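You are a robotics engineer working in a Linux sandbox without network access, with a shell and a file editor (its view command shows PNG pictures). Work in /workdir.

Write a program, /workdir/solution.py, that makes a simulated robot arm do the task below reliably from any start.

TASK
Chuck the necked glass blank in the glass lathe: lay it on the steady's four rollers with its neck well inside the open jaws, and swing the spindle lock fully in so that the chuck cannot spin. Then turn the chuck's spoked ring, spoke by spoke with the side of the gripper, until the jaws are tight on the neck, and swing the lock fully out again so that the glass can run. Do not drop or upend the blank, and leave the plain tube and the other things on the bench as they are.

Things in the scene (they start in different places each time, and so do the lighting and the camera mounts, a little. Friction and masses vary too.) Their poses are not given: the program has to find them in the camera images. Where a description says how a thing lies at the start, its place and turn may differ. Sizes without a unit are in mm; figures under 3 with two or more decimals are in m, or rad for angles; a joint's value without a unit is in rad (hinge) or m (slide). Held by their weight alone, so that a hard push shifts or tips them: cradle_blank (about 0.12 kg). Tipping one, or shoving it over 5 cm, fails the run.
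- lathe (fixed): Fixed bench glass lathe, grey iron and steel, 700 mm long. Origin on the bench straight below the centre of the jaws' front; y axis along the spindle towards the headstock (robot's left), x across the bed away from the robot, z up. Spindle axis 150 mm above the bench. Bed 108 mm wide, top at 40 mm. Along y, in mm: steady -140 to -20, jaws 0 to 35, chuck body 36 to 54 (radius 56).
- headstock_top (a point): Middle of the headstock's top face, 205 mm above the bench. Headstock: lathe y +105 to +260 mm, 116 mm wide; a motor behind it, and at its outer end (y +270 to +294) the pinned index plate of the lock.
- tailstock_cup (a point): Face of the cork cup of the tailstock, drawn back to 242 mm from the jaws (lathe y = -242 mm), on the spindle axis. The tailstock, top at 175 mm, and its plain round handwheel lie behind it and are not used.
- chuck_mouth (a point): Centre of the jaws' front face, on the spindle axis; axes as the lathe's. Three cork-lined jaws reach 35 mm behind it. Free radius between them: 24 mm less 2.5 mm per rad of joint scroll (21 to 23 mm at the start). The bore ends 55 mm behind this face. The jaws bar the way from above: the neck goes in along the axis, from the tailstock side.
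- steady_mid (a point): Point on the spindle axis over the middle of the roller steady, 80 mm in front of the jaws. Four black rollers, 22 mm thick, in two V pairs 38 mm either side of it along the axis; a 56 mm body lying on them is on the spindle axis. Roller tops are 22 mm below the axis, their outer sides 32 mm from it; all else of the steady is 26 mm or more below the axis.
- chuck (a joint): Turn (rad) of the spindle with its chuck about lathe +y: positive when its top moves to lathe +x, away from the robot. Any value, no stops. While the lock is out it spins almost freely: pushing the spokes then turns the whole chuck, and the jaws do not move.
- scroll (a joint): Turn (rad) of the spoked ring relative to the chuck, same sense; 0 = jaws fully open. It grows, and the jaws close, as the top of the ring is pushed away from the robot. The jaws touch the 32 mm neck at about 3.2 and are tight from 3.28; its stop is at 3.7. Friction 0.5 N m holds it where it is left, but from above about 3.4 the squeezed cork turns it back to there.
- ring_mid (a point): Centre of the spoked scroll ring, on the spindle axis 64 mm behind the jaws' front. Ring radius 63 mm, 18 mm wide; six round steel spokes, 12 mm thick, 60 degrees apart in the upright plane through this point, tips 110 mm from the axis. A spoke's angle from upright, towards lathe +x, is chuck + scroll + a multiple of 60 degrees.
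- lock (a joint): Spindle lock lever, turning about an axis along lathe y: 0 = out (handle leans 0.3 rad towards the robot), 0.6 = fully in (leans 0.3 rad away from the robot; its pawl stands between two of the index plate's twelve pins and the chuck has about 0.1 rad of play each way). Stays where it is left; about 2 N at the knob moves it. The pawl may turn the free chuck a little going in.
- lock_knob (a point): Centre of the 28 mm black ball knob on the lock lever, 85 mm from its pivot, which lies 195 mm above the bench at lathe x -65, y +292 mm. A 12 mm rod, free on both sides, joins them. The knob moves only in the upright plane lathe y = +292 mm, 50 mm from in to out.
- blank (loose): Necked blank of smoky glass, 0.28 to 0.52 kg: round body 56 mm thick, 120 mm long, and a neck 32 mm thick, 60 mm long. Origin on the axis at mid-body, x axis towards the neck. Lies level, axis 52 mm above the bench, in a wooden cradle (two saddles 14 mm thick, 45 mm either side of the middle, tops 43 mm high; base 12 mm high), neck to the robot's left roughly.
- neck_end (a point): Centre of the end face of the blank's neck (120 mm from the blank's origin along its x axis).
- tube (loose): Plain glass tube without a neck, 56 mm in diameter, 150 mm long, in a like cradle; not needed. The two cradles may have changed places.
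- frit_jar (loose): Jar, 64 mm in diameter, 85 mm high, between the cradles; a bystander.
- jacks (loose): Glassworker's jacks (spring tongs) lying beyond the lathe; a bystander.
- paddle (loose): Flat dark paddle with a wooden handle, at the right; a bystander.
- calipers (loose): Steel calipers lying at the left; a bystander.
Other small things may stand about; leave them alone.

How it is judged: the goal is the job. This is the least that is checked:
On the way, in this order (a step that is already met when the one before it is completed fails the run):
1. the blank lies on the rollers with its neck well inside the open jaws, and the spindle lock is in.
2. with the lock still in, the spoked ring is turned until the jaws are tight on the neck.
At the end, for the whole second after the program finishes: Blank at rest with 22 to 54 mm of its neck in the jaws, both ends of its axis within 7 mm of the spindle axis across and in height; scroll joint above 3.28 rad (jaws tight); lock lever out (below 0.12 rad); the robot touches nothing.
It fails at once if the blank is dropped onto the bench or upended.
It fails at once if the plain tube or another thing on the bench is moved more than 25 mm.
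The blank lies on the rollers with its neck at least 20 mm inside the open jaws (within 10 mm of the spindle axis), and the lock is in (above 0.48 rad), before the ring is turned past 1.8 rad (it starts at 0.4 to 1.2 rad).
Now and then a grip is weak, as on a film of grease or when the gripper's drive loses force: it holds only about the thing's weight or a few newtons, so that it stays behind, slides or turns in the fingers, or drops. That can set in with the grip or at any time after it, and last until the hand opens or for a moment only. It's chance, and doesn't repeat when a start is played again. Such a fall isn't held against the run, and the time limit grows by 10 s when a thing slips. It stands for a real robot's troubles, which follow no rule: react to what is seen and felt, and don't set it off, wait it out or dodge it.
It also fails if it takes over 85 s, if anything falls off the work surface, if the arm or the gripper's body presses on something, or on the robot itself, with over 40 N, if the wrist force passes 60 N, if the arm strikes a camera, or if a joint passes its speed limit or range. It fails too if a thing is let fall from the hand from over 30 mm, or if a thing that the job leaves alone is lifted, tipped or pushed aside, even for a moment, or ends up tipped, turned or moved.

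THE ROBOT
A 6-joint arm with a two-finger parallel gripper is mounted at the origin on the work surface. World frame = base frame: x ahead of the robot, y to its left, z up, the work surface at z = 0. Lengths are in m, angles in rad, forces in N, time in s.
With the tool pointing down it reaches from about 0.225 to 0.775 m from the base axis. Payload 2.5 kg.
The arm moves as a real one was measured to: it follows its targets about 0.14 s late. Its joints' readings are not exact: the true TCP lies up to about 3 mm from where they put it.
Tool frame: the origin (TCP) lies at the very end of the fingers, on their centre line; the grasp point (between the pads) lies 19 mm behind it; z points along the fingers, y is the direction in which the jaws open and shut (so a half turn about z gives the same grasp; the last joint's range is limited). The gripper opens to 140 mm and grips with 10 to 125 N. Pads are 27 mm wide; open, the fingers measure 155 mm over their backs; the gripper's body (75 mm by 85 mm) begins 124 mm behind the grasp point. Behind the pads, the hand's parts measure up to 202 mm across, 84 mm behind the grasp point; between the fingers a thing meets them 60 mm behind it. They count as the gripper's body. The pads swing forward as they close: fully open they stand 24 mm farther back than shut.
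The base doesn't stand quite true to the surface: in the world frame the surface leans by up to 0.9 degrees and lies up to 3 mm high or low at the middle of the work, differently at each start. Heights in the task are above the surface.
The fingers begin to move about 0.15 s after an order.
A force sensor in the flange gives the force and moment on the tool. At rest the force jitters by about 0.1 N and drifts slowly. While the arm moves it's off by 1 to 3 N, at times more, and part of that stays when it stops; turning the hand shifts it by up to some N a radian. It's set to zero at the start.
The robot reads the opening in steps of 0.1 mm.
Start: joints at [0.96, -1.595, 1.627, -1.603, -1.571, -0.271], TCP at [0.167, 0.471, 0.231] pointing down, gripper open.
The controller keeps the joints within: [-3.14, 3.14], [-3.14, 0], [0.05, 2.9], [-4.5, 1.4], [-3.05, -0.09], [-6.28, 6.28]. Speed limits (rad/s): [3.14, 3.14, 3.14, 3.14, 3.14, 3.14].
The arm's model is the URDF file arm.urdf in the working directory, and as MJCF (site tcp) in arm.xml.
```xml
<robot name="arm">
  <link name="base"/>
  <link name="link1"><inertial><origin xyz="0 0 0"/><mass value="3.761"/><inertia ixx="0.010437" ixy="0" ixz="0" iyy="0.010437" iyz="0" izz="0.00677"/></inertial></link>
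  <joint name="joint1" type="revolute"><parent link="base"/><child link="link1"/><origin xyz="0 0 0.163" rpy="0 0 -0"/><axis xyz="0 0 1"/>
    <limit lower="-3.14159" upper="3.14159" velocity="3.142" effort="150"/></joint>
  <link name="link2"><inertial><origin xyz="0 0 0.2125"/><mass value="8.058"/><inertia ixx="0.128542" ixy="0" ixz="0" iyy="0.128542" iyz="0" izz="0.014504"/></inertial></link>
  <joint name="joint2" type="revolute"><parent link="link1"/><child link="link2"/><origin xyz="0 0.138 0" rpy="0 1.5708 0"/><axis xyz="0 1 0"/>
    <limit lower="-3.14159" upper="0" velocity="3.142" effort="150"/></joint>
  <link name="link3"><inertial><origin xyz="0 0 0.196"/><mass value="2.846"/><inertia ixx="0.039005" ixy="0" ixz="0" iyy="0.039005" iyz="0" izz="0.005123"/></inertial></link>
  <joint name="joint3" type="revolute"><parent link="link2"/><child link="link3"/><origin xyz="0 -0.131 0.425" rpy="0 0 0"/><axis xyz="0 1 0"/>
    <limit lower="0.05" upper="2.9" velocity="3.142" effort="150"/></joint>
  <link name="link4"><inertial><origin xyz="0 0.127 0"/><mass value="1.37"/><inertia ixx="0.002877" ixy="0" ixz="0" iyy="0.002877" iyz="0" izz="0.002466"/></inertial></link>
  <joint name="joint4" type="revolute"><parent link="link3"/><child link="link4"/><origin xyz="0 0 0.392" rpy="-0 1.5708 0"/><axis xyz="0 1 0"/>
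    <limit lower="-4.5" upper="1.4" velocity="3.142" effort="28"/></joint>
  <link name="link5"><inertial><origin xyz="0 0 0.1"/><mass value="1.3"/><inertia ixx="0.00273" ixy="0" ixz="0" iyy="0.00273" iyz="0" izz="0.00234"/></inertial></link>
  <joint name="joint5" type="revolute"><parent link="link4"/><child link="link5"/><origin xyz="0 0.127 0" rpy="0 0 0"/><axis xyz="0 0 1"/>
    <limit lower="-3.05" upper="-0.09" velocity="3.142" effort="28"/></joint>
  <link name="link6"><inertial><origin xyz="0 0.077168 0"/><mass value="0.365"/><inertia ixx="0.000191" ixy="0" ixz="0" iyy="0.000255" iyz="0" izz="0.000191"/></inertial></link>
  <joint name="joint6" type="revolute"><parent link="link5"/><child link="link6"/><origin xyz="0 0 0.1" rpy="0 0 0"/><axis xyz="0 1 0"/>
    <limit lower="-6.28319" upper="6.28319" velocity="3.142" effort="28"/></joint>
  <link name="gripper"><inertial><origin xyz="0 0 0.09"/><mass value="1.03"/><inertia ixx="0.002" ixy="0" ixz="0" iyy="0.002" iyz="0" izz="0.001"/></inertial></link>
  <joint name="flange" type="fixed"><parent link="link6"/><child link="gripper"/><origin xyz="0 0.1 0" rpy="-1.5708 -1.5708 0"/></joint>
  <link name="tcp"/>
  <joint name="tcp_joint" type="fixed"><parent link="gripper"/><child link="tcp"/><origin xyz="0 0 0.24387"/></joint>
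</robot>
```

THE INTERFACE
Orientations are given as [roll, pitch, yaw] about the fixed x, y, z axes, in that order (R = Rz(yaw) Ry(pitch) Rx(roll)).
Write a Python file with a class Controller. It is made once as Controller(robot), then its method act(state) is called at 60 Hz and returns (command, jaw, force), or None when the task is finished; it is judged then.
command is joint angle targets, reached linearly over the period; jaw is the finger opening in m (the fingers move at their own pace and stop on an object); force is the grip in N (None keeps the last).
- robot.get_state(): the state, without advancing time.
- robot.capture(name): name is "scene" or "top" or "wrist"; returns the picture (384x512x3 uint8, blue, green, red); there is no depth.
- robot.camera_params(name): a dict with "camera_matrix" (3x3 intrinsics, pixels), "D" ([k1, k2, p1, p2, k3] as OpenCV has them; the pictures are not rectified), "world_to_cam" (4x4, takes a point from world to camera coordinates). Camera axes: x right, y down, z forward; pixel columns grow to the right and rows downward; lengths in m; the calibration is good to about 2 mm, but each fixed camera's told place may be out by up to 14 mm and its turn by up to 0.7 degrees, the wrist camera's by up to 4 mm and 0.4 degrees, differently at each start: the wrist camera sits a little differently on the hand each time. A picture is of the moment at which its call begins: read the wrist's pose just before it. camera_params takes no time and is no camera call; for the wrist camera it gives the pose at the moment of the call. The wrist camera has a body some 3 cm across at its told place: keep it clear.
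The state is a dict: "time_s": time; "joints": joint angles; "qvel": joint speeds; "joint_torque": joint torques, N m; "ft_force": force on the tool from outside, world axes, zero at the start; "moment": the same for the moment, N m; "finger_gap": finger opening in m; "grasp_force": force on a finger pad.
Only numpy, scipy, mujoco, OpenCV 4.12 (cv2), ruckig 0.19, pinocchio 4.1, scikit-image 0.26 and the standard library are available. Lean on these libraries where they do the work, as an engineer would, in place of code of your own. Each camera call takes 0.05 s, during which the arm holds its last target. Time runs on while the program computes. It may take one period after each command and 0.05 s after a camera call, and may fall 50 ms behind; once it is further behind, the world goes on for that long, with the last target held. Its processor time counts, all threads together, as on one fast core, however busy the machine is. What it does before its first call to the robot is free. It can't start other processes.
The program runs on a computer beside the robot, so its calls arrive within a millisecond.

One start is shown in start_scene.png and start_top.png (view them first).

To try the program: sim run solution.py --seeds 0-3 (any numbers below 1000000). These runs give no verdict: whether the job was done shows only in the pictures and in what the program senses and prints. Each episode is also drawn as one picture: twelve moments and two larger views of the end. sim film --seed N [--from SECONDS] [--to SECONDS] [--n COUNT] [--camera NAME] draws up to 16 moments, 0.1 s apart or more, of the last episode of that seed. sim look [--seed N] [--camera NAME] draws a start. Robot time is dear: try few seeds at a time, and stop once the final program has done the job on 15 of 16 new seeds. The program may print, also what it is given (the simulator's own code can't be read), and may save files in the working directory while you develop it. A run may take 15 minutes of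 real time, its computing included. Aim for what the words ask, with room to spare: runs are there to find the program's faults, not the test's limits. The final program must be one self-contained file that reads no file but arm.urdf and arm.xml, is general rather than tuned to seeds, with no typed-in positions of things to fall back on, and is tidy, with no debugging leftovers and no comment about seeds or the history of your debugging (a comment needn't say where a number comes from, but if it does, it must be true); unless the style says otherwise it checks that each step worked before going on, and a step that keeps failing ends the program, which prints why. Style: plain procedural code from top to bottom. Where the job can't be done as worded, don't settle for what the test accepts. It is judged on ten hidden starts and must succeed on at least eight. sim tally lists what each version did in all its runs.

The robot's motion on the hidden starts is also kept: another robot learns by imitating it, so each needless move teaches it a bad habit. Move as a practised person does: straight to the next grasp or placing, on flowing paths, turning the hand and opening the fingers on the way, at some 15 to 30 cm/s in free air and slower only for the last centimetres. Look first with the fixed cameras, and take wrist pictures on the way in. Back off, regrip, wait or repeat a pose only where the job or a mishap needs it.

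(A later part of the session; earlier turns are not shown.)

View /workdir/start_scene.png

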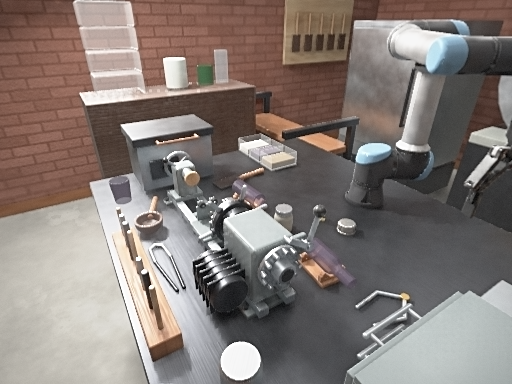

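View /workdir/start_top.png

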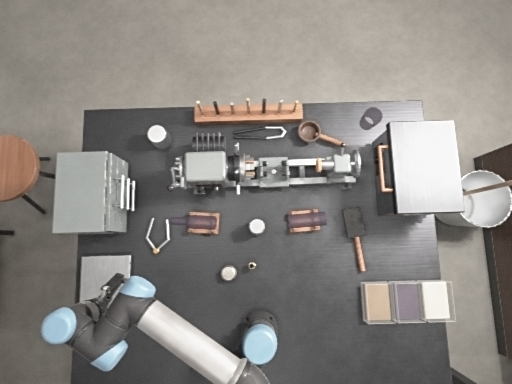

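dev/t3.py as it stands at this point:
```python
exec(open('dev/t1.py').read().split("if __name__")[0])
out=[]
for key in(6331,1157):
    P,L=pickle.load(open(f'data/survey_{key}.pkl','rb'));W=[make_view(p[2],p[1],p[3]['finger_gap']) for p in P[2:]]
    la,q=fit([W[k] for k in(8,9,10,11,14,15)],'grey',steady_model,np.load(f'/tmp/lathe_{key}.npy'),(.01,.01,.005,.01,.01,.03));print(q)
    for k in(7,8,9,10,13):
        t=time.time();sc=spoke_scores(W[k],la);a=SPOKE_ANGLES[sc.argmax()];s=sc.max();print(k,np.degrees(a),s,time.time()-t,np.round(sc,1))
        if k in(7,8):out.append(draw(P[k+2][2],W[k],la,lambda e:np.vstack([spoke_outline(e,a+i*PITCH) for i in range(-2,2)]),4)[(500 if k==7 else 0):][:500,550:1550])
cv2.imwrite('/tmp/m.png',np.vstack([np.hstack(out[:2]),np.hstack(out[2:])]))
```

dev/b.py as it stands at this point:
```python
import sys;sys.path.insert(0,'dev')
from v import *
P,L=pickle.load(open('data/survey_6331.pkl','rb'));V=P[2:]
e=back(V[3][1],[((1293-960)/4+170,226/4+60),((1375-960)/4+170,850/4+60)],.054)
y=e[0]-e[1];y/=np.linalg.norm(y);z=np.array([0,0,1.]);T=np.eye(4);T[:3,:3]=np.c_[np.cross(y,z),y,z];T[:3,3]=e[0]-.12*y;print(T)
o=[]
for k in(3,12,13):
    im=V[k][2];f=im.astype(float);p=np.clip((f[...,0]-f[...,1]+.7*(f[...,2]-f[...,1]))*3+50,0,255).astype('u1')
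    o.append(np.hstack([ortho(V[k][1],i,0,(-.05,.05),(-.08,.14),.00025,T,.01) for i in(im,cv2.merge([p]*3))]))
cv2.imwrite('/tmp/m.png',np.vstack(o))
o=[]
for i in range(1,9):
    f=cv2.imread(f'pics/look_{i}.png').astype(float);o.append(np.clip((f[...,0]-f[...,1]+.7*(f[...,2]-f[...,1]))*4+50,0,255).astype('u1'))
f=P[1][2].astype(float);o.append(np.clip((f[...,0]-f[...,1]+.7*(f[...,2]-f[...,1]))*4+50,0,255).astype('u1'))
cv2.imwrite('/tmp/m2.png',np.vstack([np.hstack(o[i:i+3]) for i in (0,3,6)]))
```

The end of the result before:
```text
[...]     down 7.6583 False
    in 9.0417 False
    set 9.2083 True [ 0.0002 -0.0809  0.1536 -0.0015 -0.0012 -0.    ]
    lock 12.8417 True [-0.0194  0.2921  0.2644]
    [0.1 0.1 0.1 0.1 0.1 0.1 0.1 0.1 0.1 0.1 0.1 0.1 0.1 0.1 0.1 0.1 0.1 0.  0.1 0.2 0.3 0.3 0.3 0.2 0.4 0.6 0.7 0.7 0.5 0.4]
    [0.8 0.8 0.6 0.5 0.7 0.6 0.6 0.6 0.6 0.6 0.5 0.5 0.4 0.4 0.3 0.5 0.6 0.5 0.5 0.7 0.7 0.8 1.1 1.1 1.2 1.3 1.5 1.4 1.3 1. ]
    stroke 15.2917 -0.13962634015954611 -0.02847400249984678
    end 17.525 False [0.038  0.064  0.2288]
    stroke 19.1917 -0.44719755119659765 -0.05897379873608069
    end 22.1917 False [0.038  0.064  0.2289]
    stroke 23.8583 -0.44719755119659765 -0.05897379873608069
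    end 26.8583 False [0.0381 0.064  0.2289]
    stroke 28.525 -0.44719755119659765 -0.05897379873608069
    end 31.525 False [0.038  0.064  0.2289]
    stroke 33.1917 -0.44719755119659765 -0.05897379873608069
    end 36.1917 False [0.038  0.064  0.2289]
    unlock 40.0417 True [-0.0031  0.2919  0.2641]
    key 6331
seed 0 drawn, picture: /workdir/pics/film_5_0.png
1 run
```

```bash
cd /workdir; cat > dev/plot.py <<'E'
import sys
exec(open('solution.py').read());import pickle
np.set_printoptions(precision=4,suppress=True,linewidth=200)
def load(key):
    P,L=pickle.load(open(f'data/run_{key}.pkl','rb'))
    t=np.array([l[0]['time_s'] for l in L]);g=lambda k:np.array([l[0][k] for l in L])
    X=np.array([hand_at(l[0]['joints'])[:3,3] for l in L]);C=np.array([hand_at(l[1])[:3,3] for l in L])
    return P,L,t,g,X,C
def plot(t,panels,t0,t1,W=1900,H=230):
    out=[];m=(t>=t0)&(t<=t1)
    for name,Y in panels:
        Y=np.array(Y).reshape(len(t),-1)[m];im=np.full((H,W,3),255,np.uint8);lo,hi=Y.min(),Y.max()+1e-9
        fy=lambda y:(H-10-(y-lo)/(hi-lo)*(H-20));fx=lambda x:50+(x-t0)/(t1-t0)*(W-60)
        st=10**np.floor(np.log10((hi-lo)/2));st*=1 if (hi-lo)/st<8 else 2
        for y in np.arange(np.ceil(lo/st),hi/st)*st: cv2.line(im,(50,int(fy(y))),(W,int(fy(y))),(220,)*3);cv2.putText(im,f'{y:.3g}',(0,int(fy(y))+4),0,.4,(0,0,0))
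        for x in np.arange(np.ceil(t0),t1): cv2.line(im,(int(fx(x)),0),(int(fx(x)),H),(220,)*3);cv2.putText(im,f'{x:.0f}',(int(fx(x)),H-2),0,.4,(0,0,0))
        for i in range(Y.shape[1]): cv2.polylines(im,[np.c_[fx(t[m]),fy(Y[:,i])].astype(np.int32)],False,[(0,0,220),(0,150,0),(220,0,0)][i%3],1,cv2.LINE_AA)
        cv2.putText(im,name,(60,15),0,.55,(0,0,0));out.append(im)
    cv2.imwrite('/tmp/p.png',np.vstack(out))
if __name__=='__main__':
    P,L,t,g,X,C=load(sys.argv[1]);t0,t1=(float(sys.argv[2]),float(sys.argv[3])) if len(sys.argv)>2 else (0,t[-1])
    M=g('moment');sp=np.linalg.norm(np.gradient(X,t,axis=0),axis=1)
    plot(t,[('pos',X),('speed',sp),('F',g('ft_force')),('F from M',np.c_[-M[:,1],M[:,0]]/.244),('gap',g('finger_gap')*1000),('grasp',g('grasp_force'))],t0,t1)
    I=[]
    for p in P[1:]:
        if t0<=p[3]['time_s']<=t1: im=p[2].copy();cv2.putText(im,f"{p[3]['time_s']:.1f}",(5,20),0,.7,(0,255,255),2);I.append(im)
    I=I[:16];I+=[I[0]*0]*(-len(I)%4);cv2.imwrite('/tmp/m.png',np.vstack([np.hstack(I[i:i+4]) for i in range(0,len(I),4)]))
E
python3 dev/plot.py 6331
```

View /tmp/p.png

View /tmp/m.png

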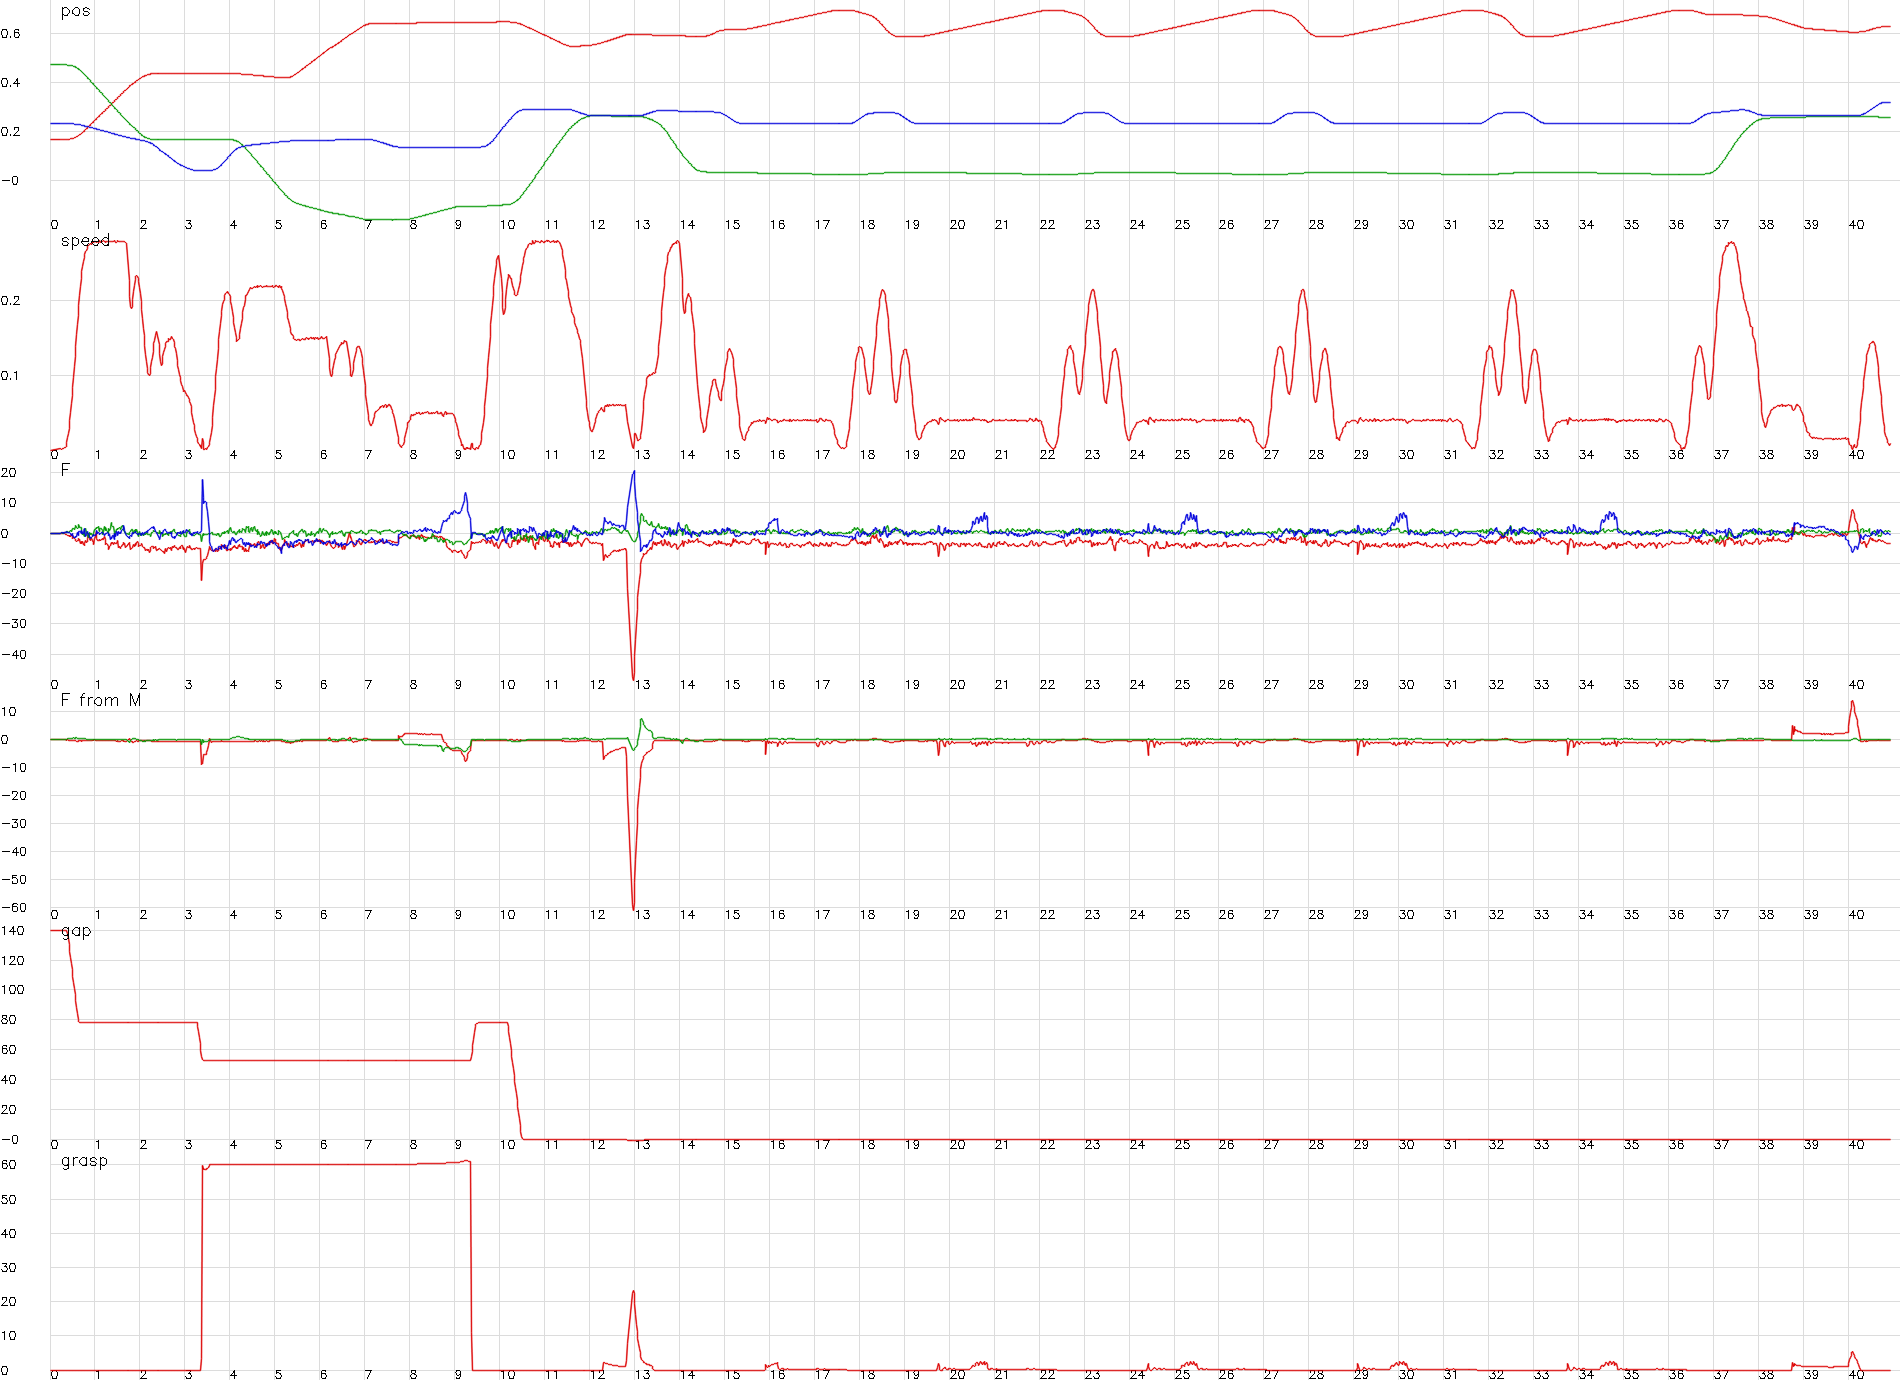

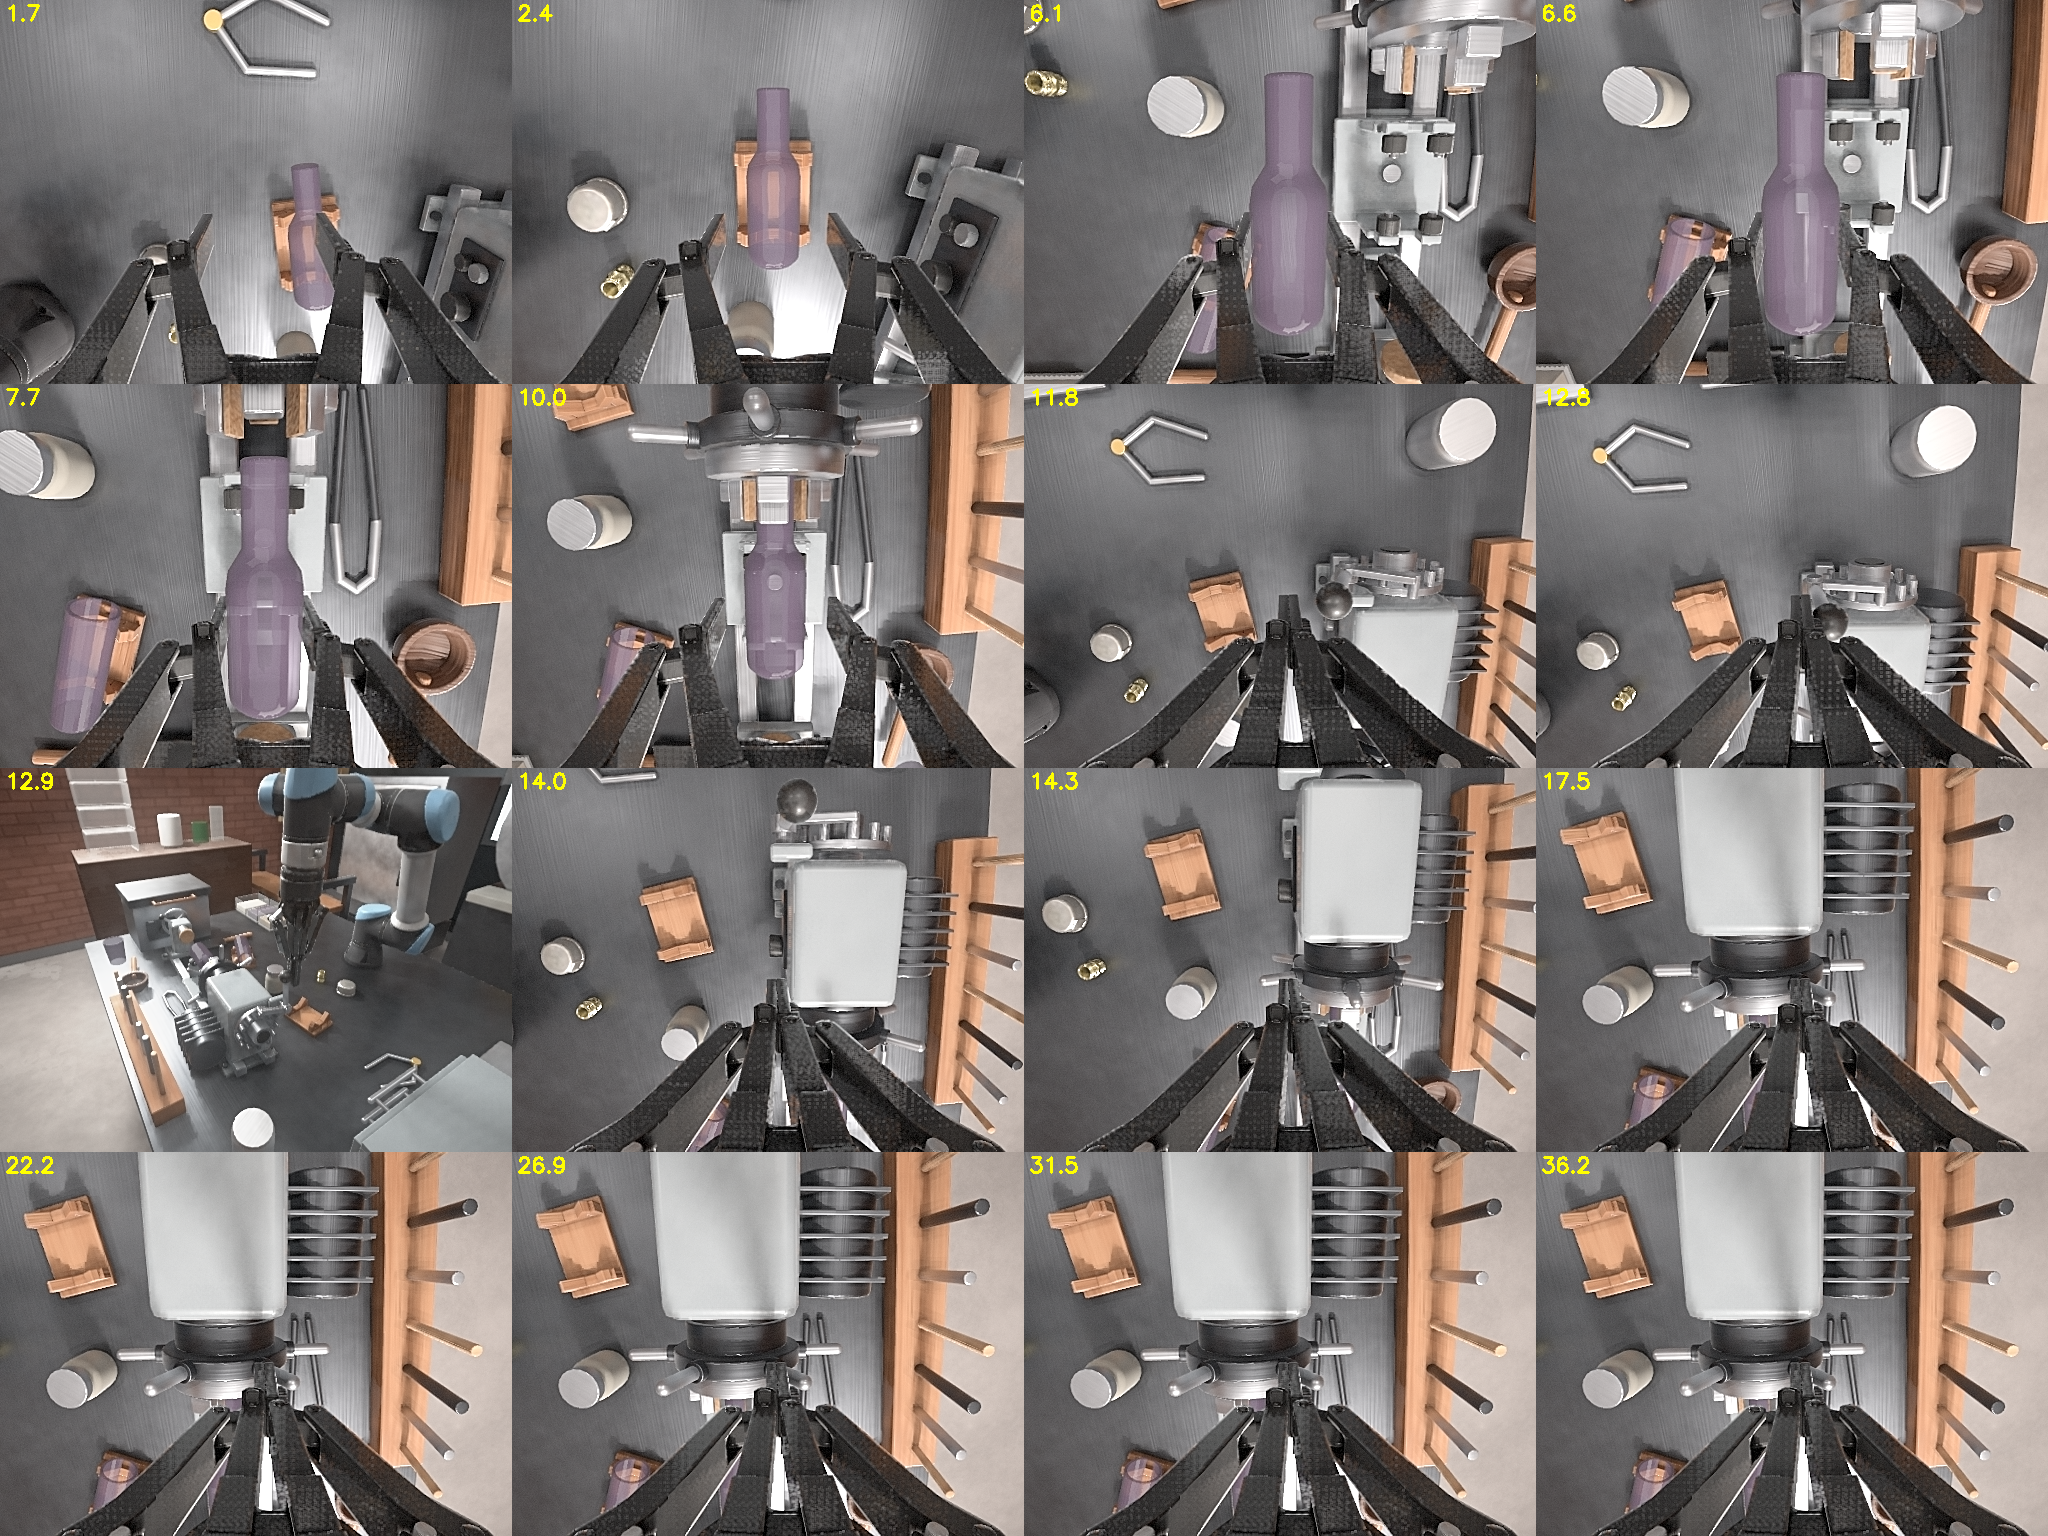

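```bash
cd /workdir; cat > dev/l.py <<'E'
exec(open('dev/plot.py').read().split("if __name__")[0])
P,L,t,g,X,C=load(6331)
la=pose((0.6475,-0.1177,0.1514),(-0.0041,0.0008,-0.0834))@pose((0,.08,-.15));la=pose(-.0017*la[:3,0])@la
Xl=place(inverse(la),X);Cl=place(inverse(la),C);M=g('moment');F=g('ft_force')
for a,b in((12.15,13.3),(38.6,38.9),(39.8,40.25)):
  for i in np.flatnonzero((t>a)&(t<b))[::2]: print(f'{t[i]:.2f}',np.round(Xl[i]*1000,1),np.round(Cl[i,0]*1000,1),np.round(F[i],1),round(-M[i,1]/.244,1))
z=lambda im,x,y,w,s:cv2.resize(im[y:y+w,x:x+w],None,fx=s,fy=s,interpolation=cv2.INTER_CUBIC)
S=pickle.load(open('data/survey_6331.pkl','rb'))[0];S1=pickle.load(open('data/survey_1157.pkl','rb'))[0]
cv2.imwrite('/tmp/m.png',np.vstack([np.hstack([z(P[7][2],280,140,120,5),z(P[8][2],240,140,120,5),z(P[10][2],240,0,120,5)]),np.hstack([z(S[1][2],215,190,100,6),z(P[9][2],215,190,100,6),z(S1[1][2],225,210,100,6)])]))
E
python3 dev/l.py
```

View /tmp/m.png

```text
12.16 [-120.7  291.8  264.4] -112.7 [-3.3  0.5 -0.7] -0.5
12.19 [-119.1  291.9  264.3] -110.7 [-3.4 -0.1 -0.3] -0.5
12.22 [-117.4  292.   264.3] -108.7 [-3.5  0.3  0.3] -0.5
12.26 [-115.5  292.   264.3] -106.7 [-3.8  1.6 -0.1] -0.6
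12.29 [-113.6  292.   264.3] -104.7 [-3.6  0.8 -0.4] -0.5
12.32 [-111.9  292.1  264.3] -102.7 [-8.2  1.1  4.4] -6.3
12.36 [-110.   292.1  264.4] -100.7 [-7.   1.3  4. ] -5.7
12.39 [-108.   292.1  264.5] -98.7 [-7.9  1.   3.4] -5.2
12.43 [-106.1  292.2  264.5] -96.7 [-7.3  1.2  3.3] -4.9
12.46 [-104.   292.2  264.6] -94.7 [-7.2  1.2  3.7] -4.5
12.49 [-102.   292.1  264.5] -92.7 [-6.3  1.7  3.2] -4.3
12.53 [-100.   292.2  264.5] -90.7 [-6.2  1.7  2.8] -4.0
12.56 [-98.  292.2 264.5] -88.7 [-5.9  1.7  2.7] -3.8
12.59 [-96.  292.1 264.4] -86.7 [-5.9  1.4  2.5] -3.6
12.62 [-94.  292.1 264.5] -84.7 [-5.9  0.8  2.4] -3.5
12.66 [-92.  292.1 264.5] -82.7 [-5.3  0.2  2.5] -3.3
12.69 [-90.  292.1 264.5] -80.7 [-5.9  0.3  2. ] -3.1
12.72 [-88.  292.2 264.4] -78.7 [-5.3  0.5  2.4] -3.0
12.76 [-86.  292.1 264.4] -76.8 [-5.6  0.8  2.4] -2.9
12.79 [-84.  292.2 264.4] -75.1 [-5.4  1.2  1.6] -2.7
12.82 [-82.  292.1 264.4] -73.8 [-6.   0.5  4.2] -5.9
12.96 [-79.6 292.3 264.5] -81.3 [-47.5  -2.5  19.2] -59.0
12.99 [-79.6 292.3 264.6] -81.3 [-46.1  -2.8  20.9] -58.1
13.03 [-80.3 292.4 264.6] -81.3 [-35.2  -2.7  12.2] -42.9
13.06 [-80.9 292.3 264.6] -81.3 [-25.4  -1.    6.8] -30.0
13.09 [-81.3 292.2 264.7] -81.4 [-18.2   1.    2.1] -20.7
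13.12 [-81.6 291.9 264.9] -81.4 [-13.1   3.7  -2.7] -13.7
13.16 [-81.8 291.5 265.4] -81.5 [-8.6  6.5 -5.7] -8.4
13.19 [-82.  290.6 266.3] -81.6 [-7.5  5.5 -4.3] -6.7
13.22 [-82.  289.  267.7] -81.7 [-7.   4.  -4.2] -5.6
13.26 [-82.1 287.  269.6] -81.7 [-6.7  4.1 -3.9] -5.0
13.29 [-82.1 284.8 271.9] -81.8 [-5.7  3.  -4.1] -4.5
38.61 [-31.2 292.  264.2] -40.3 [-3.3  0.6 -0.5] -0.3
38.64 [-33.2 292.  264.3] -42.3 [-2.8  1.2 -0.5] -0.2
38.67 [-35.2 292.1 264.3] -44.3 [-2.3  1.1 -1. ] -0.2
38.71 [-37.2 292.1 264.2] -46.3 [-1.8  0.2 -0.3] -0.3
38.74 [-39.2 292.  264.2] -48.3 [-2.3  0.9 -0.1] -0.2
38.77 [-41.  292.  264.3] -50.3 [-0.5 -0.2  1.2] 1.7
38.81 [-42.8 292.  264.5] -52.3 [0.3 0.  2.7] 3.0
38.84 [-44.7 292.1 264.7] -54.1 [ 0.1 -0.   3.1] 3.2
38.88 [-46.8 292.  264.7] -55.6 [-0.3  0.2  3.2] 3.0
39.81 [-68.  292.  264.3] -70.4 [-1.2 -0.3 -0.3] 2.1
39.84 [-68.4 292.  264.3] -70.9 [-0.6  0.4 -0.5] 2.2
39.88 [-68.9 292.  264.3] -71.4 [-0.3  0.3 -1. ] 2.3
39.91 [-69.4 292.  264.2] -71.9 [-0.2  0.2 -0.7] 2.2
39.94 [-70.  292.  264.1] -72.4 [-0.   0.4 -2. ] 2.5
39.98 [-70.5 292.  264.1] -72.9 [-0.4  0.3 -2.5] 2.5
40.01 [-71.  292.  264.1] -73.4 [ 1.   0.1 -3.5] 4.5
40.04 [-71.2 291.9 264.1] -71.2 [ 4.8  0.5 -4.5] 9.7
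40.08 [-71.4 291.9 264.1] -71.2 [ 7.2  0.5 -5.7] 13.4
40.11 [-71.4 291.9 264.1] -71.0 [ 7.2  0.5 -5.7] 13.0
40.14 [-71.2 291.8 264.1] -70.5 [ 5.2  0.5 -4.3] 9.9
40.17 [-71.1 291.7 264.1] -69.7 [ 3.6  0.7 -4.4] 7.8
40.21 [-71.  291.8 264.3] -68.6 [ 1.9  0.4 -5.3] 5.4
40.24 [-70.8 291.8 264.8] -67.1 [-1.3 -0.1 -2.6] 1.9
```

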